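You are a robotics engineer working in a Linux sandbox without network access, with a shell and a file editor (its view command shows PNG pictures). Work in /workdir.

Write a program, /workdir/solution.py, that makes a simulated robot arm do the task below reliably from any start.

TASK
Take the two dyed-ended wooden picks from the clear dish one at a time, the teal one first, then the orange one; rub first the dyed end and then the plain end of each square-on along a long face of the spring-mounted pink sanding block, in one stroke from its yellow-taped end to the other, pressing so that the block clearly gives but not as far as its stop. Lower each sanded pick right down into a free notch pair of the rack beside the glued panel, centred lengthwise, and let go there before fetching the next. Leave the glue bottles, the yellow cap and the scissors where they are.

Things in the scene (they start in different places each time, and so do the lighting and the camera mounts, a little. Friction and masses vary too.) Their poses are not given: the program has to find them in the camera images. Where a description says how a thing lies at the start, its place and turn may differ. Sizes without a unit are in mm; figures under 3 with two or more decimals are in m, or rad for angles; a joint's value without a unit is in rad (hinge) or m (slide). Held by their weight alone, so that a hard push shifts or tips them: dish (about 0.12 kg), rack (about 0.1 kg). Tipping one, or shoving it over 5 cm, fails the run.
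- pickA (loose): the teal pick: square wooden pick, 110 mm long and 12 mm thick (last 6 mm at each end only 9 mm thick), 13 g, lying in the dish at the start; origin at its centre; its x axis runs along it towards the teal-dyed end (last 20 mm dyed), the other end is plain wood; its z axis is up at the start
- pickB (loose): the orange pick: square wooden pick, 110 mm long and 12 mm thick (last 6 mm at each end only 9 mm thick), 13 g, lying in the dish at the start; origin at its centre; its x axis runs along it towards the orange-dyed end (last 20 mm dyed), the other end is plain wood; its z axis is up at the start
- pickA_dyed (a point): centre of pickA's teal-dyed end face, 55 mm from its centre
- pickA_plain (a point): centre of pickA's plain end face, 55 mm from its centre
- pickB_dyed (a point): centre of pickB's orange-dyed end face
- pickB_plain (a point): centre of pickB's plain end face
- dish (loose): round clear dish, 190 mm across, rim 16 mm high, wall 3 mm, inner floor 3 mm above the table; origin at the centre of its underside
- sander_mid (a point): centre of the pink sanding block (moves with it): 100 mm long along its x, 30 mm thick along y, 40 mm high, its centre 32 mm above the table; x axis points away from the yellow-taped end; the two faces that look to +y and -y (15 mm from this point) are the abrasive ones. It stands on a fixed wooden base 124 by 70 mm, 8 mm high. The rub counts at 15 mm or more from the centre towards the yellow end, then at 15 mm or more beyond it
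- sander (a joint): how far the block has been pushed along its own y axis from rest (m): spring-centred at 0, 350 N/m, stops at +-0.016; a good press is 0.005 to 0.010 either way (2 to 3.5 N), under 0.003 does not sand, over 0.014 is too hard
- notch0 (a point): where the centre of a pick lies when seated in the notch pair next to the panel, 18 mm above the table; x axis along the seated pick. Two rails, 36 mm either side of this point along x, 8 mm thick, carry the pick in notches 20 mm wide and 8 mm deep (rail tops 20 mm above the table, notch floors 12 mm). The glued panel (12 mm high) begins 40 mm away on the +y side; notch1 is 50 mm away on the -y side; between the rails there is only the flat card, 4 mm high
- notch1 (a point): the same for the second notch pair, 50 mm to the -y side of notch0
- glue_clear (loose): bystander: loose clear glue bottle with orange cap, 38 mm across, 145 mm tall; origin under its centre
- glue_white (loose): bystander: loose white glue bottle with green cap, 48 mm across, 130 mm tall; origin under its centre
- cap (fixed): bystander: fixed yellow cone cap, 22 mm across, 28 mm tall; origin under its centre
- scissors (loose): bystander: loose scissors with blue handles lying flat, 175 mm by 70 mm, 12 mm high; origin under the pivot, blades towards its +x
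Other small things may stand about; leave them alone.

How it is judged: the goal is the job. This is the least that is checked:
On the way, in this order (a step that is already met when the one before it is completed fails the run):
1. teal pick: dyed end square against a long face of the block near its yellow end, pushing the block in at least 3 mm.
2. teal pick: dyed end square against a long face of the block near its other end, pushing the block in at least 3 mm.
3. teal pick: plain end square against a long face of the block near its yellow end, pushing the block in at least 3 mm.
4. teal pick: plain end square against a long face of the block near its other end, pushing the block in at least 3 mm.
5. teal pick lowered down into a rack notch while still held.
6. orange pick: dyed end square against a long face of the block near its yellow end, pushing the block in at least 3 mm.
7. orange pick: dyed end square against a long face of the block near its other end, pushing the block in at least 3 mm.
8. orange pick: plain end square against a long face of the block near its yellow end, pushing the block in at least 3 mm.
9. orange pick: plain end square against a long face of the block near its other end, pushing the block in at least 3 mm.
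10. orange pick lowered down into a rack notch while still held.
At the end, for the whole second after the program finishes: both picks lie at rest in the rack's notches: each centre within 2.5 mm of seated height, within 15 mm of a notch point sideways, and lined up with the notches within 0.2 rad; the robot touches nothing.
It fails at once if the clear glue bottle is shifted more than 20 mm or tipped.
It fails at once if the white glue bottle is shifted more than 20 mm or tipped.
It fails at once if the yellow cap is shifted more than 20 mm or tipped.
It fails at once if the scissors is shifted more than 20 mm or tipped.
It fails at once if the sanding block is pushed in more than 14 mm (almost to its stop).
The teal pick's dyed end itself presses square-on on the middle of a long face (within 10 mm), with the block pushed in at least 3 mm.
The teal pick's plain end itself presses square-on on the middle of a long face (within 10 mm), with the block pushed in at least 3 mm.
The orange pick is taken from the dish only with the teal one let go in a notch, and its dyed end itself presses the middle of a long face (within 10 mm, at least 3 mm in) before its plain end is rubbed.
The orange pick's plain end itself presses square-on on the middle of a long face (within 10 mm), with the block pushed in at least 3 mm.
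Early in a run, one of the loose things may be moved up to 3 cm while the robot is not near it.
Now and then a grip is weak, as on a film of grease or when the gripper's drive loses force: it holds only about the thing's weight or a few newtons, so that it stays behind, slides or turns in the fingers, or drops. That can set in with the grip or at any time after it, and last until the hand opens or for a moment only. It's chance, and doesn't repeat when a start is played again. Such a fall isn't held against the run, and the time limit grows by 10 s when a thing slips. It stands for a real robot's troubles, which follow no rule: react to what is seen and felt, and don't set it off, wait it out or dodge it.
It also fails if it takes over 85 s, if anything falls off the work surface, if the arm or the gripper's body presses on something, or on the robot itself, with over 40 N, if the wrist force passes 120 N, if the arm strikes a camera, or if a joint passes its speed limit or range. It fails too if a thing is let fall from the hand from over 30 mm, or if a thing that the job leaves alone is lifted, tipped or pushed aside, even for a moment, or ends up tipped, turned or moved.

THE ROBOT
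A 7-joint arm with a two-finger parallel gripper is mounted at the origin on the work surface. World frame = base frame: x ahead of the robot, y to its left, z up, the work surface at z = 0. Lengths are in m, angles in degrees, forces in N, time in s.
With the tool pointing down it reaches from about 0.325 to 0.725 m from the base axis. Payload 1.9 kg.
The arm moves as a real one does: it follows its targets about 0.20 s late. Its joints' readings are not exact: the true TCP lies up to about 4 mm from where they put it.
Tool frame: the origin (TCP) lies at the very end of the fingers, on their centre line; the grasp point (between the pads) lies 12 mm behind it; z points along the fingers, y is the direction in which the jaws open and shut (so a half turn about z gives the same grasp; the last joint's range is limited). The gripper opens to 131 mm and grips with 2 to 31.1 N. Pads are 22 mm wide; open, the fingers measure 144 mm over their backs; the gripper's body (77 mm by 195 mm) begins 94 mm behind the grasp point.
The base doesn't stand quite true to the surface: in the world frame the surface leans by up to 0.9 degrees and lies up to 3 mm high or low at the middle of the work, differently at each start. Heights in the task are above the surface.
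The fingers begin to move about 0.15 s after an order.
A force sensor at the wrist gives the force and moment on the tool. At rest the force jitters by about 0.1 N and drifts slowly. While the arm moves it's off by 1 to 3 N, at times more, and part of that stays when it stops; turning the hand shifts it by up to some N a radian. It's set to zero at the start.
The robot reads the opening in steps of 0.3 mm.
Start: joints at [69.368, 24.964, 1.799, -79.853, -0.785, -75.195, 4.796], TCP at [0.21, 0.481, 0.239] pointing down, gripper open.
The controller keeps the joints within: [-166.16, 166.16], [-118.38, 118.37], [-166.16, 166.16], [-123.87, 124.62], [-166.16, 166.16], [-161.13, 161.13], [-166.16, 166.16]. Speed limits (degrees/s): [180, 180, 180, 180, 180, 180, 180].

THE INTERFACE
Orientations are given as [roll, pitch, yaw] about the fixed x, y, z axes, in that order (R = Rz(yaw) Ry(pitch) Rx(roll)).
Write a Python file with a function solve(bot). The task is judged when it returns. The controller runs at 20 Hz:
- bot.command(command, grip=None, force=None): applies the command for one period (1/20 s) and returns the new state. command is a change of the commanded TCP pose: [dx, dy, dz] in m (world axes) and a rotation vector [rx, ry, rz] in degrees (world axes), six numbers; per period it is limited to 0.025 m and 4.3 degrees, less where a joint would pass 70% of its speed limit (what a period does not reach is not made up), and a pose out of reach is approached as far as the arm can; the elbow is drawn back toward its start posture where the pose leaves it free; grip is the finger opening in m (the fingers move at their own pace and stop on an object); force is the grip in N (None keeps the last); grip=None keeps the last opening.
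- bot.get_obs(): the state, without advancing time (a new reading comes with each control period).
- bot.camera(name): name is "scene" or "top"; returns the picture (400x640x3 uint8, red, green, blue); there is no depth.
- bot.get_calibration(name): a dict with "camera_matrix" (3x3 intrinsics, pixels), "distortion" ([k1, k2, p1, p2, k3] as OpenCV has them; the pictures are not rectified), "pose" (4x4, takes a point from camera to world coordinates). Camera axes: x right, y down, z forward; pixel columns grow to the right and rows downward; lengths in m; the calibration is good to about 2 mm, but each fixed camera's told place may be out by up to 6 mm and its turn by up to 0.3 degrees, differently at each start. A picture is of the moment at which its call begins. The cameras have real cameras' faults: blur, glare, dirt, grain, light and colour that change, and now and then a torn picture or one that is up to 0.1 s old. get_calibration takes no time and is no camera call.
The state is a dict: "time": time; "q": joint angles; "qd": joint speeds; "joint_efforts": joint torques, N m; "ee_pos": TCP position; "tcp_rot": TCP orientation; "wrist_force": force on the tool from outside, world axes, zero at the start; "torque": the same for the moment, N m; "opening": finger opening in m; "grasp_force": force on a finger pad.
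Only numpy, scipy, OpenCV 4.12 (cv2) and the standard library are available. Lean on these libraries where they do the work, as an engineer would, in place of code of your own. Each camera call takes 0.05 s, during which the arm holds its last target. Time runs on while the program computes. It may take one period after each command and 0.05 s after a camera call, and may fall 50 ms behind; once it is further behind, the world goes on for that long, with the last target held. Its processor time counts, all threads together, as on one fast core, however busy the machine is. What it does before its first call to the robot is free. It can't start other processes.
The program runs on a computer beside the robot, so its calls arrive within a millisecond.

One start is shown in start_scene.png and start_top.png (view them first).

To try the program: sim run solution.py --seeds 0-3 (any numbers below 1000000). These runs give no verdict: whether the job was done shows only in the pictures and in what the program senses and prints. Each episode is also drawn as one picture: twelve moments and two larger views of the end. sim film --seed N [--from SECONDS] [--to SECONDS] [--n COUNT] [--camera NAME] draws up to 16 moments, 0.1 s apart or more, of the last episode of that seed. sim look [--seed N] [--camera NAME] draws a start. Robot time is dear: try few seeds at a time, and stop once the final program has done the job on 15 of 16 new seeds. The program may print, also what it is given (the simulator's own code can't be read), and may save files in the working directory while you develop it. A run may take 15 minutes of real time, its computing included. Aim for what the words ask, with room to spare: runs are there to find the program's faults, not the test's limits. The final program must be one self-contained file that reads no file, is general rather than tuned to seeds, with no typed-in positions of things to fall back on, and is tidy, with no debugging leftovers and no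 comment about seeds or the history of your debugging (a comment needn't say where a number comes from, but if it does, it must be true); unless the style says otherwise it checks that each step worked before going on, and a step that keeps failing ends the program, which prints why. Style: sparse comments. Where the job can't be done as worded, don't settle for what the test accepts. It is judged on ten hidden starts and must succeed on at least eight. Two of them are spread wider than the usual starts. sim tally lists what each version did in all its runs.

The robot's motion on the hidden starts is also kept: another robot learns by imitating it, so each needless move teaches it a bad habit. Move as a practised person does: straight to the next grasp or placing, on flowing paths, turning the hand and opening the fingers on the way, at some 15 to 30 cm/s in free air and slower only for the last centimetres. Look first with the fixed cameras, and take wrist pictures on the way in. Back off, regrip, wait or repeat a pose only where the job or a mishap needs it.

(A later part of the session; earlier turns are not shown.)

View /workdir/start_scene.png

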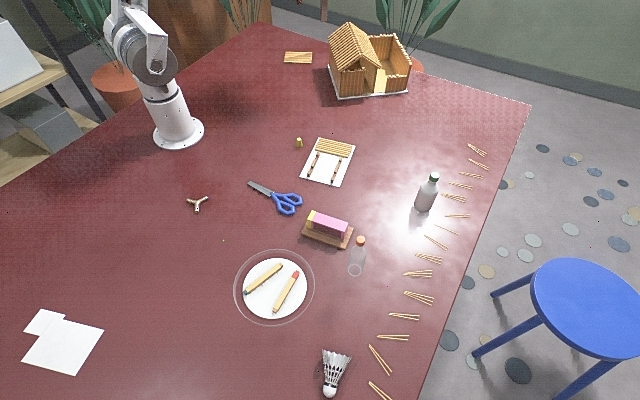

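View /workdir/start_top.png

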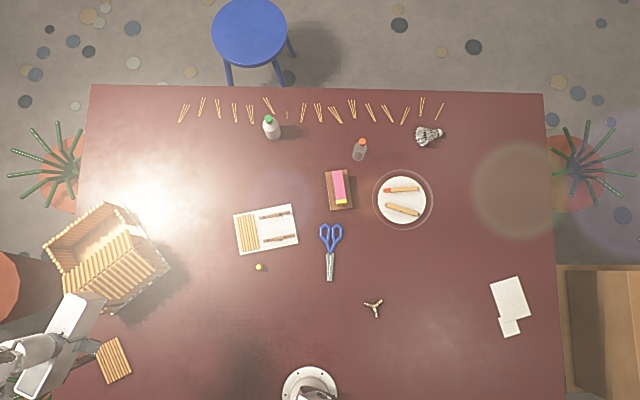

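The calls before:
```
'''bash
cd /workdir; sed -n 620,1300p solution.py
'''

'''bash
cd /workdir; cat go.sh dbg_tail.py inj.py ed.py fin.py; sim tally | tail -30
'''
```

```text
        wood = np.uint8(yellow > np.median(yellow) + 15)
        for thing in (self.rack, self.dish, self.block):
            wood[np.linalg.norm(points[..., :2] - thing.where()[:2], axis=2) < 0.095] = 0
        wood = cv2.morphologyEx(cv2.morphologyEx(wood, cv2.MORPH_CLOSE, None), cv2.MORPH_OPEN, np.ones((5, 5)))
        at = points[wood > 0][:, :2]
        self.house = np.c_[at, np.tile([0.01, 0.17], (len(at), 1))]

    def obstacles(self):
        return np.vstack([self.house, *self.small_things.values()])

    def watch_hand(self, view, near):
        R, tcp = hand_frame(view.obs)
        x, cov, quality = fit(view, BODY, lambda x: (R, tcp + [x[0], x[1], 0]), [0, 0], (1, 1.5, 1),
                              view.links + [placed(BRACKET, R, tcp)], view.cam.backdrop, (2.5, 2, 1.2, 0.8, 0.6))
        if quality > 0.75 and np.hypot(*x) < 20 * MM:
            middle = tcp + 0.17 * R[:, 2]
            self.alignment.add_hand(view.cam, view.cam.ray(middle + [x[0], x[1], 0]), middle,
                                    5 * cov + np.eye(2) * (0.8 * MM) ** 2, self.arm.velocity)
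        self.alignment.solve(near)

    def watch_rack(self, view):
        """Follow the rack if it has been moved; True if this picture shows where it is."""
        rack, cam = self.rack, view.cam
        share = rack.share_seen(view)
        if share < 0.45:
            return False
        before = rack.where(cam if cam in rack.sightings else None)
        hidden = [placed(PICK_HULL, *pick.frame()) for pick in (self.teal, self.orange)]
        if self.arm.holding:
            hidden.append(placed(PICK_HULL, *hand_frame(view.obs)))

        def moved(x):
            return np.linalg.norm((x - before) * [1, 1, 0.06])

        x, quality, sighting = rack.measure(view, before, hidden, blurs=(1.5, 0.8))
        if quality < 0.8 or moved(x) > 2.5 * MM:
            points = grid(before[:2], (0.155, 0.155), 5 * MM, rack.frame()[1][2] + 6 * MM)
            _, guess = match([view], points, RACK, 0.11, before[2] + np.array([-10, 0, 10]) * DEG, (1, 1, 1.5))
            x, quality, sighting = rack.measure(view, guess, hidden)
        if quality < 0.8 or (share < 0.7 and moved(x) > 4 * MM and quality < 0.9):
            return False
        if moved(x) > 4 * MM:
            rack.sightings = {cam: sighting}
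        elif share > 0.9 and (moved(x) > MM or cam not in rack.sightings):
            rack.sightings[cam] = sighting
        return True

    def still_there(self, pick, view):
        """Whether the pick lies about where it is thought to; None if that place is hidden."""
        if pick.share_seen(view) < 0.5:
            return None
        before = pick.where()
        hidden = self.screens() + [placed(PICK_HULL, *self.other(pick).frame())]
        x, quality, sighting = pick.measure(view, before, hidden * pick.racked, blurs=(2.5, 2, 1.5, 1, 0.7, 0.6))
        if quality < 0.45 or not pick.fills(view, x):
            return False
        along, across, turn = (x - before) @ rot_z(before[2])
        miss = np.linalg.norm([along / 8, across / 5.5, turn / 130]) / MM
        if not pick.racked and quality > 0.75 and 0.7 < miss < 1.7:
            pick.sightings = {view.cam: sighting}
            return True
        return bool(miss < (1.4 if pick.racked else 1))

    def confirm(self, pick):
        verdicts = []
        for cam in self.cams[::-1] * 2:
            verdicts.append(self.still_there(pick, self.look(cam)))
            if verdicts[-1] or verdicts == [None, None]:
                return verdicts[-1]
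        return False

    def find_again(self, pick, guess, radius):
        views = self.look_with_both()
        for view in views:
            self.watch_rack(view)
        clear = [view for view in views if self.dish.share_seen(view) > 0.9]
        if clear:
            points = grid(self.dish.where()[:2], (0.145, 0.145), 5 * MM, 0)
            self.settle(self.dish, clear, match(clear, points, DISH, 0.095, [0], (1, 1, 0.5))[1], 0.5)
        if self.teal.home is None:
            return len(clear) == 2 and self.find_both_picks(views)
        return self.find_stray(pick, views, guess, radius)

    def find_stray(self, pick, views, guess, radius):
        """Look for one pick within `radius` of the [x, y, yaw] it last had."""
        points = grid(guess[:2], (radius, radius), 3 * MM, self.alignment.surface(guess) + 12 * MM)
        in_dish = np.linalg.norm(points[..., :2] - self.dish.where()[:2], axis=2) < 0.1
        wood = np.where(in_dish, self.wood_map(views, points), self.wood_map(views, points, only_new=True))
        for thing, parts in ((self.other(pick), [PICK_HULL]), (self.rack, RACK_HULLS[1:])):
            R, at = thing.frame()
            local = (points - at) @ R[:, :2]
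            for _, v in parts:
                wood[((local > v[0, :2] - 4 * MM) & (local < v[2, :2] + 4 * MM)).all(2)] = 0
        wood[np.linalg.norm(points[..., :2], axis=2) > REACH + 0.06] = 0
        pick.parts = STICK
        for score, start in find_sticks(wood, points, 2):
            pick.level, _ = self.support(start)
            line = np.r_[start[:2], self.alignment.surface(start) + pick.level] + np.outer(ALONG, heading(start[2]))
            clear = [view for view in views if view.share_seen(line, self.screens()[:1]) > 0.8]
            if score > 10 and self.settle(pick, clear, start, 0.55, hidden=self.screens(), blurs=(1.5, 1, 0.7, 0.6)):
                self.orient(pick, clear, 8 * np.cos(pick.where()[2] - guess[2]))
                pick.level, pick.awkward = self.support(pick.where())
                return True
        return False

    def ground(self, points):
        """Height of the known things under `points`."""
        radius = np.linalg.norm(points[:, :2] - self.dish.where()[:2], axis=1)
        height = np.select([radius < 0.091, radius < 0.096], [DISH_FLOOR, 16 * MM], 0)
        for thing in (self.rack, self.block):
            R, origin = thing.frame()
            local = (points - origin) @ R[:, :2]
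            for _, v in thing.parts:
                inside = ((local > v[0, :2]) & (local < v[2, :2])).all(1)
                height = np.maximum(height, inside * v[-1, 2])
        return height

    def support(self, at):
        """(height of its centre, whether it may be leaning on something) for a pick at [x, y, yaw]."""
        under, around = (self.ground(np.r_[at[:2], 0] + np.outer(k * ALONG, heading(at[2]))) for k in (1, 1.45))
        half = len(ALONG) // 2
        slopes = (under[half:] - under[:half, None]) / (ALONG[half:] - ALONG[:half, None])
        return (under[half:] - slopes * ALONG[half:]).max() + 6 * MM, around.any() and (under != DISH_FLOOR).any()

    def grip_scores(self, pick, sign, view):
        """How much wood the picture shows along the held pick for each of TILTS and SLIDES."""
        R, tcp = hand_frame(view.obs)
        cam = view.cam
        hidden = view.robot + [placed(hull, *self.rack.frame()) for hull in RACK_HULLS] + [
            placed(BLOCK_HULL, *self.block.frame()), placed(PICK_HULL, *self.other(pick).frame())]
        now, behind = (woodiness(cv2.blur(image, (3, 3))) for image in (view.image, cam.backdrop))
        around = grid(tcp[:2], (0.1, 0.1), 0.02, 0)
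        now, behind = (image - np.median(cam.sample(image, around)) for image in (now, behind))
        evidence = np.float32(np.clip((now - 0.09) / 0.1, -1, 2) * view.clear_of(hidden) * (behind < 0.1))
        along = sign * np.linspace(-HALF_PICK, pick.model[0][1][:, 0].max(), 26) + SLIDES[:, None]
        axes = np.outer(np.cos(TILTS), R[:, 0]) + np.outer(np.sin(TILTS), R[:, 2])
        points = tcp + GRIP_DEPTH * R[:, 2] + along[..., None] * axes[:, None, None]
        lengths = np.linalg.norm(np.ptp(cam.project(points), axis=2), axis=2)
        return cam.sample(evidence, points).mean(2) * lengths / lengths[abs(TILTS).argmin()].mean()

    def askew(self, pick, sign, slide, view):
        """True if another lie of the held pick explains the picture clearly better."""
        scores = self.grip_scores(pick, sign, view)
        expected = scores[abs(TILTS) < 5 * DEG][:, abs(SLIDES - slide) < 6 * MM].max(initial=-1)
        return expected < 0.7 * scores.max() - 0.15


# ---------------------------------------------------------------- motion

class Arm:
    def __init__(self, bot):
        self.bot, self.holding = bot, False
        self.log = [bot.get_obs()]
        self.velocity = np.zeros(3)
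        self.touched_at, self.free_force = None, 0.0
        # Commands add to the controller's start target, which the first readings miss by some mm.
        at_home = abs(self.obs["q"] - START_JOINTS).max() < 1.5
        wrist, R = joint_frames(START_JOINTS if at_home else self.obs["q"])[-1]
        self.turn = Rotation.from_matrix(R * [-1, 1, -1])
        self.pose = np.r_[wrist + TOOL_LENGTH * R[:, 2], self.turn.as_euler("ZYX")[0], 0]

    @property
    def obs(self):
        return self.log[-1]

    def step(self, pose, grip=None):
        change = (pose - self.pose) / max(1, self.load(pose - self.pose))
        self.pose = self.pose + change
        turn = Rotation.from_euler("ZX", self.pose[3:])
        command = np.r_[change[:3], (turn * self.turn.inv()).as_rotvec(degrees=True)]
        self.turn = turn
        self.log.append(self.bot.command(command, grip=grip, force=GRIP_FORCE))
        last = self.log[-2]
        self.velocity = (self.obs["ee_pos"] - last["ee_pos"]) / max(self.obs["time"] - last["time"], TICK)
        if self.holding and self.obs["opening"] < 7 * MM:
            self.holding = False
            raise Dropped("the pick has left the fingers")

    def load(self, change):
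        """A step's size as a share of what the controller carries out in full."""
        axes = [(R @ link[1], at) for (at, R), link in zip(joint_frames(self.obs["q"]), LINKS)]
        jacobian = np.transpose([np.r_[np.cross(axis, self.obs["ee_pos"] - at), axis] for axis, at in axes])
        twist = np.r_[change[:3], change[3] * UP + change[4] * heading(self.pose[3])]
        joints = np.linalg.lstsq(jacobian, twist, rcond=None)[0]
        return max(np.linalg.norm(twist[:3]) / (20 * MM), np.linalg.norm(twist[3:]) / (4.2 * DEG),
                   abs(joints).max() / (5.3 * DEG))

    def hold(self, seconds, grip=None):
        pose = self.pose
        for _ in range(round(seconds / TICK)):
            self.step(pose, grip)

    def steady(self, key, ticks=6):
        return np.median([obs[key] for obs in self.log[-ticks:]], axis=0)

    def follow(self, legs, grip=None, goal=None, looks=(), touch=None):
        """Flow through legs of (pose, speed); True if stopped by a touch from below.

        `goal` gives the latest estimate of the last pose, `looks` are (seconds before the last
        leg, action), and `touch` is the force that ends the last leg.
        """
        poses, times = [self.pose], [0.0]
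        for pose, speed in legs:
            times.append(times[-1] + leg_time(poses[-1], pose, speed))
            poses.append(pose)
        blend = np.hanning(11)[1:-1]
        clock = np.arange(1 - len(blend), times[-1] / TICK + len(blend)) * TICK
        path = np.array([np.convolve(np.interp(clock, times, axis), blend / blend.sum(), "valid")
                         for axis in np.transpose(poses)]).T[1:]
        looks = sorted(looks, key=lambda look: -look[0])
        shift, wanted = np.zeros(5), np.zeros(5)
        self.free_force = self.obs["wrist_force"][2]
        for i, pose in enumerate(path):
            to_last_leg = times[-2] - (i - len(blend) / 2) * TICK
            if looks and to_last_leg <= looks[0][0]:
                looks.pop(0)[1]()
                if goal:
                    wanted = goal() - poses[-1]
            shift += np.clip(0.4 * (wanted - shift), -5 * MM, 5 * MM)
            self.step(pose + shift, grip)
            if touch and self.push() > touch + 3 * (to_last_leg > 0) + 6 * (to_last_leg > 0.4):
                self.touched_at = np.r_[self.pose[:2], self.obs["ee_pos"][2], self.pose[3:]]
                # Overcorrect briefly, to cancel the descent that the lagging arm still has to make.
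                for height in (6 * MM, 6 * MM, 1.5 * MM):
                    self.step(raised(self.touched_at, height))
                return True
            self.free_force += (0.5 if i < 10 else 0.1) * self.push()
        while self.load(pose + shift - self.pose) > 0.01:
            self.step(pose + shift)
        return False

    def push(self):
        return self.obs["wrist_force"][2] - self.free_force

    def lift_off(self):
        """Ease off a touch; fingers that move while pressing would drag the support along."""
        for tick in range(10):
            if self.push() < 1.5:
                break
            self.step(raised(self.touched_at, (4 + 0.5 * tick) * MM))


def leg_time(a, b, speed):
    return max(np.linalg.norm((b - a)[:3]) / speed, np.linalg.norm((b - a)[3:]) / TURN_RATE, 1e-3)


def clearance(poses, obstacles):
    """Least gap between upright cylinders and the hand with a pick in it."""
    poses = np.atleast_2d(poses)[:, None]
    dx, dy = obstacles[:, 0] - poses[..., 0], obstacles[:, 1] - poses[..., 1]
    c, s, roll = np.cos(poses[..., 3]), np.sin(poses[..., 3]), poses[..., 4]
    u, v = c * dx + s * dy, c * dy - s * dx
    gaps = []
    for half_u, half_v, above in ((0.058, 0.008, -0.002), (0.013, 0.024, 0), (0.024, 0.098, 0.112),
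                                  (0.056, 0.018, 0.104)):
        beside = np.hypot(np.maximum(abs(u) - half_u, 0), np.maximum(abs(v + above * roll) - half_v, 0))
        bottom = poses[..., 2] + above + np.clip(v, -half_v, half_v) * roll
        gaps.append(np.maximum(beside - obstacles[:, 2], 3 * (bottom - obstacles[:, 3])))
    return np.min(gaps, initial=1.0)


def wrist_turns(at, yaw, period):
    """The hand yaws equal to `yaw`, give or take whole periods, that the last joint allows."""
    middle = np.arctan2(at[1], at[0]) + 4 * DEG
    options = middle + wrap(yaw - middle) + period * np.arange(-1, 2)
    return options[abs(options - middle) < WRIST_RANGE]


# ---------------------------------------------------------------- the job

class Job:
    def __init__(self, bot):
        self.arm = Arm(bot)
        self.scene = Scene(self.arm)
        self.alignment = self.scene.alignment
        # The held pick's dyed end points along sign * x; its centre is at (slide, 0, depth).
        self.sign, self.slide, self.depth = 1, 0.0, GRIP_DEPTH

    def run(self):
        self.survey()
        picks = (self.scene.teal, self.scene.orange)
        mishap, failures = None, {pick: 0 for pick in picks}
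        while not all(pick.racked for pick in picks):
            notch = int(picks[0].racked)
            pick = picks[notch]
            try:
                just_seen = mishap is not None
                if mishap:
                    self.recover(pick, mishap)
                    mishap = None
                self.fetch(pick, notch, just_seen)
                while pick.ends_to_rub:
< truncated lines 293-323 >
...obstacles()), 0)
        return (tight / (5 * MM)) ** 2 + (beyond / (12 * MM)) ** 2

    def stroke_pose(self, face, along, gap, yaw, stance, length=HALF_PICK):
        R, origin = self.scene.block.frame()
        at = origin + R @ [along, face * (HALF_BLOCK + gap + length), 0]
        roll, lift = stance
        roll *= np.sign(heading(yaw) @ R[:, 1])
        return np.r_[at[:2], origin[2] + RUB_HEIGHT + lift - self.depth, yaw, roll]

    def best_stance(self, face):
        """(cost, (roll, lift)): the hand leans about the pick or rubs higher only to gain room."""
        yaw = self.scene.block.where()[2] + np.pi / 2
        options = []
        for stance in itertools.product(np.array([0, -7, 7, -14, 14]) * DEG, (0, 4 * MM)):
            sweep = [self.stroke_pose(face, along, gap, yaw, stance)
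                     for along in np.linspace(-HALF_STROKE, HALF_STROKE, 5) for gap in (-PRESS, 2 * STANDOFF)]
            options.append((self.risk(sweep) + 4 * abs(stance[0]) + 100 * stance[1], stance))
            if options[0][0] == 0:
                break
        return min(options)

    def best_roll(self, at, yaw):
        rolls = np.array([0, -5, 5, -10, 10]) * DEG
        return min(rolls, key=lambda roll: self.risk(np.r_[at, yaw, roll]) + 10 * abs(roll))

    def notch_point(self, notch):
        R, origin = self.scene.rack.frame()
        return origin + R @ [0, -notch * NOTCH_PITCH, SEAT_HEIGHT]

    def plan(self, pose, sign, ends, notch, stances):
        """Quickest safe (time, [(face, yaw) for each end]) from `pose` on to the rack."""
        if not ends:
            at = self.notch_point(notch)
            return min(leg_time(pose, np.r_[at, yaw, 0], FAST)
                       for yaw in wrist_turns(at, self.scene.rack.where()[2], np.pi)), []
        options = [(np.inf, [])]
        for face, (cost, stance) in stances.items():
            yaw = self.scene.block.where()[2] - face * sign * ends[0] * np.pi / 2
            start, end = (self.stroke_pose(face, x, 0, yaw, stance) for x in (-HALF_STROKE, HALF_STROKE))
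            for turn in wrist_turns((start + end) / 2, yaw, 2 * np.pi):
                start[3] = end[3] = turn
                rest, strokes = self.plan(end, sign, ends[1:], notch, stances)
                options.append((leg_time(pose, start, FAST) + cost + rest, [(face, turn)] + strokes))
        return min(options)

    def stances(self):
        return {face: self.best_stance(face) for face in (-1, 1)}

    def route(self, over, leave=None):
        """Legs that rise, cross at travel height and end above `over`, bowing round tall things."""
        start = (self.arm.pose if leave is None else leave).copy()
        end = over.copy()
        end[2] = self.alignment.surface(over) + TRAVEL_HEIGHT
        start[2] = max(start[2], self.alignment.surface(start) + TRAVEL_HEIGHT)
        options = []
        for bow in (0, 0.04, 0.08):
            middle = (start + end) / 2
            middle[:2] *= 1 - bow / np.linalg.norm(middle[:2])
            middle[2] = start[2]
            sweep = np.vstack([np.linspace(start, middle, 10), np.linspace(middle, end, 10)])
            options.append((self.risk(sweep) + 5 * bow, [(start, FAST), (middle, FAST), (end, FAST)]))
            if options[0][0] == 0:
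                break
        return min(options, key=lambda option: option[0])[1]

    # Steps

    def watch(self, near):
        return [lambda cam=cam: self.scene.watch_hand(self.scene.look(cam), near) for cam in self.scene.cams]

    def rack_watch(self):
        return [lambda cam=cam: self.scene.watch_rack(self.scene.look(cam)) for cam in self.scene.cams]

    def fetch(self, pick, notch, just_seen):
        arm, scene = self.arm, self.scene
        self.alignment.solve(pick.where())
        at, stances = pick.where(), self.stances()
        options = []
        for yaw in wrist_turns(at, at[2], np.pi):
            pose, sign = np.r_[at[:2], 0, yaw, 0], np.sign(np.cos(yaw - at[2]))
            rest = self.plan(pose, sign, pick.ends_to_rub, notch, stances)[0]
            options.append((leg_time(arm.pose, pose, FAST) + rest, yaw, sign))
        _, yaw, self.sign = min(options)
        first_touch = scene.teal.home is None
        feel = first_touch or (pick.awkward and pick.level < 30 * MM)
        opening = JAWS_OPEN + 10 * MM * pick.awkward
        roll = self.best_roll(pick.frame()[1] - GRIP_DEPTH * UP, yaw)
        dip = abs(roll) * (opening / 2 + 5 * MM)

        def grasp():
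            return np.r_[pick.frame()[1] + (dip - GRIP_DEPTH) * UP, yaw, roll]

        def goal():
            return raised(grasp(), -10 * MM * feel)

        def confirm():
            if scene.confirm(pick) is False:
                raise Moved("the pick is no longer where it was seen")

        watch_top, watch_side = self.watch(at)
        looks = [(0.85, confirm)] * (not just_seen) + [(0.25, watch_top), (0.15, watch_side)] * first_touch
        if pick is scene.orange and pick.home is None:
            looks.append((0.7, lambda: self.check_racked(scene.teal)))
        legs = self.route(grasp()) + [(raised(grasp(), 45 * MM), FAST), (raised(grasp(), 7 * MM), NEAR),
                                      (goal(), CREEP if feel else 2 * CREEP)]
        touched = arm.follow(legs, opening, goal, looks, touch=2.5)
        if touched and arm.touched_at[2] - grasp()[2] > 8 * MM:
            raise Moved("the fingers met something above the pick")
        if first_touch:
            if not touched:
                raise Moved("the fingers did not find the floor of the dish")
            self.alignment.add_touch(arm.touched_at[:3] - (DISH_FLOOR + dip) * UP, 0.4 * MM)
        pose = arm.pose
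        if touched:
            arm.lift_off()
            pose = raised(arm.touched_at, 2.5 * MM)
        views = []
        for tick in range(20):
            arm.step(raised(pose, -0.5 * dip * (tick > 2)), 0)
            if tick < 2:
                views.append(scene.look(scene.cams[tick]))
                scene.watch_hand(views[-1], at)
            if tick > 2 and abs(arm.obs["opening"] - arm.log[-2]["opening"]) < 0.2 * MM \
                    and arm.obs["opening"] < opening - 3 * MM:
                break
        if not 9 * MM < arm.obs["opening"] < (19 if pick.awkward else 14) * MM:
            arm.hold(0.4, opening)
            raise Moved("the fingers did not close on the pick")
        arm.holding = True
        self.slide, _, depth = (pick.frame()[1] - arm.obs["ee_pos"]) @ rot_z(yaw)
        self.depth = np.clip(depth, MM, 7 * MM)
        if pick.home is None:
            pick.home = pose
        if pick.awkward:
            raise Slipped("the pick lay awkwardly and needs a fresh grip in the dish")
        scene.find_small_things(views)

    def check_grip(self, pick, view=None):
        scene, side = self.scene, self.scene.cams[1]
        if scene.askew(pick, self.sign, self.slide, view or scene.look(side)):
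            self.arm.hold(0.3)
            if scene.askew(pick, self.sign, self.slide, scene.look(side, 3)):
                raise Slipped("the pick has shifted in the fingers")

    def back_off(self):
        """First leg of a route that starts at the block."""
        R, origin = self.scene.block.frame()
        x, y, z = (self.arm.pose[:3] - origin) @ R
        if abs(x) > 0.06 or abs(y) > 0.1 or not 0.02 < z < 0.045:
            return [], None
        leave = self.arm.pose + np.r_[R @ [0, np.sign(y) * (PRESS + STANDOFF), 3 * MM], 0, 0]
        return [(leave, 1.5 * NEAR)], leave

    def rub(self, pick, notch):
        arm, scene = self.arm, self.scene
        self.alignment.solve(scene.block.where())
        stances = self.stances()
        strokes = self.plan(arm.pose, self.sign, pick.ends_to_rub, notch, stances)[1]
        if not strokes:
            raise Slipped("the wrist cannot present this end to the block")
        face, yaw = strokes[0]
        forward = self.sign * pick.ends_to_rub[0]

        def at(along, gap):
            return self.stroke_pose(face, along, gap, yaw, stances[face][1], HALF_PICK + forward * self.slide)

        over = at(-HALF_STROKE, 2 * STANDOFF)
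        first, leave = self.back_off()
        looks = [(-0.25, self.watch(over)[0])]
        if pick is scene.teal and not first:
            looks += zip((1.2, 1.0), self.rack_watch())
        legs = first + self.route(over, leave) + [(raised(over, 18 * MM), FAST), (at(-HALF_STROKE, STANDOFF), NEAR)]
        if arm.follow(legs, looks=looks, touch=5):
            raise Slipped("the pick struck something on the way down to the block")
        view = scene.look(scene.cams[1])
        scene.watch_hand(view, over)
        self.check_grip(pick, view)
        self.stroke(at(-HALF_STROKE, STANDOFF), at(HALF_STROKE, STANDOFF), forward * heading(yaw))

    def stroke(self, start, end, inward):
        """Press the block in and rub from start to end.

        Its travel is read from the wrist moment, which is much steadier than the force.
        A face that seems to recede means that the pick is sliding in the fingers.
        """
        arm = self.arm
        axis, rest = np.cross(UP, inward), arm.steady("torque", 4)

        def move(pose, advance):
            arm.step(pose + np.r_[advance * inward, 0, 0])
            depth = (arm.obs["torque"] - rest) @ axis / MOMENT_PER_DEPTH
            return depth, (arm.obs["ee_pos"] - start[:3]) @ inward - depth

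        advance, face, first = (arm.pose - start)[:3] @ inward, STANDOFF + 10 * MM, None
        for _ in range(50):
            advance += np.clip(face + PRESS - advance, -1.5 * MM, 1.5 * MM)
            depth, felt = move(start, advance)
            if depth > 1.2 * MM:
                face = felt if first is None else (face + felt) / 2
                first = face if first is None else first
            if depth > PRESS - 1.5 * MM or felt > (face if first is None else first + SLIDE_LIMIT):
                break
        if depth < 5 * MM:
            raise Slipped("the pick gives way instead of the block")
        for s in np.linspace(0, 1, round(STROKE_TIME / TICK) + 1)[1:]:
            depth, felt = move(start + (end - start) * s * s * (3 - 2 * s), face + PRESS)
            face += 0.3 * (felt - face)
            if depth < 4 * MM or face > first + SLIDE_LIMIT + s * 2 * MM:
                raise Slipped("the press was lost during the stroke")

    def lay(self, pick, notch):
        arm, scene = self.arm, self.scene
        self.alignment.solve(self.notch_point(notch))
        yaw = min(wrist_turns(self.notch_point(notch), scene.rack.where()[2], np.pi),
                  key=lambda turn: abs(turn - arm.pose[3]))
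        aside, roll = 0.0, self.best_roll(self.notch_point(notch) - GRIP_DEPTH * UP, yaw)

        def seat():
            turn = yaw + wrap(2 * (scene.rack.where()[2] - yaw)) / 2
            offset = rot_z(turn) @ [-self.slide, aside + roll * self.depth, -self.depth]
            return np.r_[self.notch_point(notch) + offset, turn, roll]

        def goal():
            return raised(seat(), -6 * MM)

        watch_top, watch_side = self.watch(self.notch_point(notch))
        first, leave = self.back_off()
        looks = [(0.25, watch_top), (0.15, watch_side), (0.05, lambda: self.check_grip(pick))]
        looks += zip((1.3, 0.7), self.rack_watch())
        legs = first + self.route(seat(), leave) + [(raised(seat(), 48 * MM), FAST),
                                                    (raised(seat(), 14 * MM), NEAR), (goal(), CREEP)]
        highest, offsets = 0, [0, 5.5 * MM, -5.5 * MM, 0]
        while arm.follow(legs, None, goal, looks, touch=2.5):
            height = arm.touched_at[2] - seat()[2]
            if abs(height) < 3.5 * MM:
                self.alignment.add_touch(arm.touched_at[:3] + (self.depth - SEAT_HEIGHT) * UP, 1.2 * MM)
            elif height < 0:
                arm.lift_off()
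            if height < max(5.5 * MM, highest - 5 * MM):
                break
            if not offsets:
                raise Slipped("the pick does not go down into the notches")
            print(f"{arm.obs['time']:.1f} s, {pick.name}: landed on the rails")
            arm.follow([(raised(arm.pose, 12 * MM), NEAR)])
            for look in self.rack_watch() + [watch_top, watch_side]:
                look()
            self.check_grip(pick)
            highest, aside, looks = max(highest, height), offsets.pop(0), []
            legs = [(raised(seat(), height + 10 * MM), NEAR), (goal(), CREEP)]
        self.let_go(pick, SEAT_HEIGHT)
        pick.racked = True

    def withdraw(self):
        up = raised(self.arm.pose, 60 * MM)
        back = raised(up, 70 * MM) * [0.86, 0.86, 1, 1, 0]
        self.arm.follow([(up, FAST), (back, FAST)])

    def check_racked(self, pick):
        if self.scene.confirm(pick) is False:
            pick.racked = False
            raise Moved(f"the {pick.name} is not lying in the notches")

    def let_go(self, pick, level):
        arm = self.arm
        arm.holding = False
        arm.hold(0.35, JAWS_OPEN)
        at = arm.pose[:3] + self.slide * heading(arm.pose[3])
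        at[2] = self.alignment.surface(at) + level + pick.eye_level
        yaw = arm.pose[3] + np.pi * (self.sign < 0)
        pick.level, pick.awkward = level, False
        pick.sightings = {cam: (cam.ray(at), yaw, np.eye(3) * MM ** 2) for cam in self.scene.cams}

    def recover(self, pick, mishap):
        """End with the fingers open and clear, and the pick's place known."""
        arm, scene = self.arm, self.scene
        if arm.holding:
            first, leave = self.back_off()
            home = pick.home.copy()
            home[3] = min(wrist_turns(home, home[3], np.pi), key=lambda turn: abs(turn - arm.pose[3]))
            try:
                legs = first + self.route(home, leave) + [(raised(home, 50 * MM), FAST), (home, NEAR / 1.5)]
                if arm.follow(legs, touch=8):
                    arm.lift_off()
                self.let_go(pick, DISH_FLOOR + 6 * MM)
            except Dropped:
                pass
        in_hand = np.r_[arm.pose[:2], arm.pose[3] + np.pi * (self.sign < 0)]
        guess = pick.where() if isinstance(mishap, Moved) else in_hand
        for swing in (0, 0.45, -0.45):
            legs = [(np.r_[arm.pose[:2], max(arm.pose[2], 0.2 if swing else 0.14), arm.pose[3], 0], FAST)]
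            if swing:
                azimuth = np.arctan2(guess[1], guess[0]) + swing
                at = 0.43 * heading(azimuth) + 0.24 * UP
                yaw = min(wrist_turns(at, azimuth + np.pi / 2, np.pi), key=lambda turn: abs(turn - arm.pose[3]))
                legs.append((np.r_[at, yaw, 0], FAST))
            arm.follow(legs, JAWS_OPEN)
            if scene.find_again(pick, guess, 0.16 if swing >= 0 else 0.45):
                return
        raise Failure(f"the {pick.name} is not to be found")


def solve(bot):
    try:
        Job(bot).run()
        print("Both picks are sanded and racked.")
    except Failure as failure:
        print(f"Stopped: {failure}")
```

```text
#!/bin/bash
# usage: go.sh VERB extra seeds...
mkdir -p runs; (cat solution.py dbg_tail.py; echo "VERB=$1"; [ "$2" != - ] && cat $2) > dbg.py; shift; shift
for s in "$@"; do sim run dbg.py --seeds $s | grep -v '^1 run\|printed:\|drawn' | sed 's/(forces smoothed.*limit)//'; mv runs/new_* runs/r$s.pk; done

# ---- development instrumentation
import pickle,time,sys,os
np.set_printoptions(precision=1,suppress=True,linewidth=200)
REC=dict(views=[],ev=[])
def _wrap(cls,name,post):
    f=getattr(cls,name)
    def g(self,*a,**k):
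        r=f(self,*a,**k);post(self,r,*a,**k);return r
    setattr(cls,name,g)
def now(): return J.arm.obs['time']
def P(*a): print('%.2f'%now(),*a)
_fit=fit
LAST=[None]
def fit(*a,**k):
    LAST[0]=_fit(*a,**k);return LAST[0]
_wrap(Scene,'look',lambda s,r,*a,**k:REC['views'].append((r.cam.name,r.picture,r.obs,sys._getframe(2).f_code.co_name,r.cam.R,r.cam.at)))
_wrap(Scene,'watch_hand',lambda s,r,v,n:VERB and P('  hand',v.cam.name,LAST[0][0]*1e3,'q%.2f'%LAST[0][2],'v',s.arm.velocity*1e3))
_gs=Scene.grip_scores
def gs(s,p,sg,v):
    r=_gs(s,p,sg,v);i,j=np.unravel_index(r.argmax(),r.shape);e=r[abs(TILTS)<5*DEG][:,abs(SLIDES-J.slide)<6*MM].max(initial=-1)
    REC['ev'].append(('held',now(),r,J.slide))
    if VERB or e<.8*r.max()-.05:P('  held exp %.2f best %.2f at tilt %d slide %d (%.1f)'%(e,r.max(),TILTS[i]/DEG,SLIDES[j]*1e3,J.slide*1e3))
    return r
Scene.grip_scores=gs
_wrap(Alignment,'add_hand',lambda s,r,c,*a:REC['ev'].append(('hand',now(),c.name,a)))
_wrap(Alignment,'add_landmark',lambda s,r,i,c,*a:REC['ev'].append(('lm',0,i,c.name,a)))
_wrap(Scene,'still_there',lambda s,r,p,v:(VERB or r is False) and P('  there',v.cam.name,r,(LAST[0][0]-p.where())@rot_z(p.where()[2])*[1e3,1e3,57],'q%.2f seen %.1f'%(LAST[0][2],p.share_seen(v))))
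_wr=Scene.watch_rack
def wr(s,v):
    b=s.rack.where();r=_wr(s,v);d=(s.rack.where()-b)*[1e3,1e3,57]
    if abs(d).max()>1 or VERB:P('  rack',v.cam.name,r,d,'q%.2f seen %.2f'%(LAST[0][2],s.rack.share_seen(v)))
    return r
Scene.watch_rack=wr
_at=Alignment.add_touch
def at_(s,p,*a): P('touch-pred %.1f'%((p[2]-s.surface(p))*1e3));REC['ev'].append(('touch',now(),p));_at(s,p,*a)
Alignment.add_touch=at_
_st=Job.stroke
def st(s,a,b,n):
    i=len(s.arm.log);rest=s.arm.steady('torque',4)
    try: return _st(s,a,b,n)
    finally:
        L=s.arm.log[i:];d=np.array([(o['torque']-rest)@np.cross(UP,n)/MOMENT_PER_DEPTH for o in L]);x=np.array([(o['ee_pos']-a[:3])@n for o in L])
        k=(d>.0015)&(np.arange(len(d))<len(d)-26);sl=np.polyfit(x[k],d[k],1)[0] if k.sum()>2 else 0
        P('stroke depth %.1f..%.1f face err %.1f -> %.1f slope %.2f roll %d'%(d[-26:].min()*1e3,d.max()*1e3,((x-d)[-26:][0]-STANDOFF)*1e3,((x-d)[-1]-STANDOFF)*1e3,sl,a[4]/DEG))
Job.stroke=st
_lg=Job.let_go
def lg(s,p,l):
    R,o=s.scene.rack.frame();P('let go',(s.arm.obs['ee_pos']+s.depth*UP-o)@R*1e3,'depth %.1f'%(s.depth*1e3),'servo',(s.arm.obs['ee_pos']-s.arm.pose[:3])*1e3,'Fz %.1f'%(s.arm.obs['wrist_force'][2]-s.arm.log[-10]['wrist_force'][2]),'roll %d'%(s.arm.pose[4]/DEG));REC['ev'].append(('letgo',now(),s.arm.obs['ee_pos']));_lg(s,p,l)
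Job.let_go=lg
_wrap(Job,'check_racked',lambda s,r,p:P('dish moved',(s.scene.dish.measure(s.scene.look(s.scene.cams[0]),s.scene.dish.where())[0]-s.scene.dish.where())[:2]*1e3) if p is s.scene.orange else 0)
_wrap(Arm,'step',lambda s,r,*a,**k:s.obs.update(cmd=s.pose.copy()))
_step=Arm.step
def step(s,*a,**k):
    if s.obs['time']>80: raise Failure('debug time cap')
    _step(s,*a,**k)
Arm.step=step
def solve(bot):
    global J
    J=Job(bot)
    try:
        J.run();P('DONE')
    except Failure as f: P('STOP',f)
    finally:
        a=J.arm
        try: a.hold(.3);J.scene.look_with_both(1)
        except BaseException: pass
        sc=J.scene
        for v in sc.look_with_both(1) if now()<80 else ():
            if sc.rack.share_seen(v)>.5:
                x=sc.rack.measure(v,sc.rack.where(),[placed(PICK_HULL,*p.frame()) for p in(sc.teal,sc.orange)])[0];o=[]
                for k,p in enumerate((sc.teal,sc.orange)):
                    y,q,_=p.measure(v,p.where(),[placed(RACK_HULLS[0],*sc.rack.frame()),placed(PICK_HULL,*sc.other(p).frame())]);o+=[((y-x)@rot_z(x[2])+[0,.05*k,0])[:2]*1e3,'%.1fdeg q%.2f'%(wrap(2*(y-x)[2])/2/DEG,q)]
                print('final',v.cam.name,*o)
        T=np.diff([o['time'] for o in a.log[1:]]);print('start %.2f'%a.log[1]['time'],'stalls',T[T>.11].round(2).tolist())
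        REC.update(log=a.log,cal={c.name:bot.get_calibration(c.name) for c in J.scene.cams},back={c.name:c.backdrop for c in J.scene.cams},rack=J.scene.rack.frame(),block=J.scene.block.frame(),dish=J.scene.dish.frame(),obst=J.scene.obstacles(),cams={c.name:(c.R,c.at) for c in J.scene.cams})
        pickle.dump(REC,open('runs/new_%d.pk'%time.time_ns(),'wb'))
_solve=solve
class Faulty:
    def __init__(s,b): s.b=b;s.t0=None;s.done=False;s.n=0;s.was=False
    def __getattr__(s,n): return getattr(s.b,n)
    def command(s,c,grip=None,force=None):
        t=s.b.get_obs()['time'];h=J.arm.holding
        if h and not s.was:
            s.n+=1
            if s.n==NTH:s.t0=t+DELAY
        s.was=h
        if s.t0 and t>s.t0 and not s.done:
            if MODE=='drop':
                if t<s.t0+.3: grip=.022
                else: grip=0;s.done=True;P('injected drop at',J.arm.obs['ee_pos']*1e3)
            else:
                force=2
                if grip:s.done=True
        return s.b.command(c,grip=grip,force=force)
def solve(bot): _solve(Faulty(bot))
s=open('solution.py').read()
def rep(a,b):
    global s
    assert s.count(a)==1,(s.count(a),a)
    s=s.replace(a,b)
def save(): open('solution.py','w').write(s)
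def between(a,b,new):
    global s
    assert s.count(a)==1,(s.count(a),a)
    i=s.index(a);j=s.index(b,i);s=s[:i]+new+s[j:]
from show import *
t=[]
for seed in sys.argv[1:]:
    r,V=views(seed);R,o0=r['rack'];v=[v for v in V if v.cam.name=='scene'][-1]
    P=S.grid((0,0),(.08,.1),.0007,.018)@R.T+o0
    im=cv2.remap(v.picture,v.cam.project(P).astype(np.float32),None,cv2.INTER_CUBIC)
    for y in (0,-.05):
        for x in(0,len(im[0])-14):cv2.line(im,(x,int((y+.1)/.0007)),(x+14,int((y+.1)/.0007)),(0,255,0))
    cv2.putText(im,seed,(3,284),0,.6,(0,255,255),2);t.append(im)
t+=[t[0]*0]*(-len(t)%8)
cv2.imwrite('o.png',np.vstack([np.hstack(t[i:i+8]) for i in range(0,len(t),8)])[...,::-1])
versions 1-7: 131 runs
version 8, dbg.py: 8 runs, on seeds 0,5-7,9-10,16-17; peak wrist force 15 N, highest fall 0 mm, largest shift of a thing to be left alone 11 mm
version 9, dbg.py: 6 runs, on seeds 6,9,16-18,24; peak wrist force 22 N, highest fall 0 mm, largest shift of a thing to be left alone 1 mm
version 10, dbg.py: 6 runs, on seeds 24,31,39,41,45,51; peak wrist force 13 N, highest fall 2 mm, largest shift of a thing to be left alone 0 mm
version 11, dbg.py: 1 runs, on seeds 3; peak wrist force 11 N, highest fall 38 mm, largest shift of a thing to be left alone 0 mm
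version 12, dbg.py: 1 runs, on seeds 13; peak wrist force 11 N, highest fall 5 mm, largest shift of a thing to be left alone 0 mm
version 13, dbg.py: 1 runs, on seeds 12; peak wrist force 14 N, highest fall 9 mm, largest shift of a thing to be left alone 0 mm
version 14, dbg.py: 1 runs, on seeds 19; peak wrist force 11 N, highest fall 1 mm, largest shift of a thing to be left alone 0 mm
version 15, dbg.py: 1 runs, on seeds 14; peak wrist force 9 N, highest fall 5 mm, largest shift of a thing to be left alone 0 mm
version 16, dbg.py: 1 runs, on seeds 13; peak wrist force 13 N, highest fall 6 mm, largest shift of a thing to be left alone 0 mm
version 17, dbg.py: 1 runs, on seeds 14; peak wrist force 30 N, highest fall 7 mm, largest shift of a thing to be left alone 0 mm
version 18, dbg.py: 1 runs, on seeds 15; peak wrist force 10 N, highest fall 18 mm, largest shift of a thing to be left alone 0 mm
version 19, dbg.py: 1 runs, on seeds 20; peak wrist force 10 N, highest fall 62 mm, largest shift of a thing to be left alone 0 mm
The program as it stands hasn't run.
```

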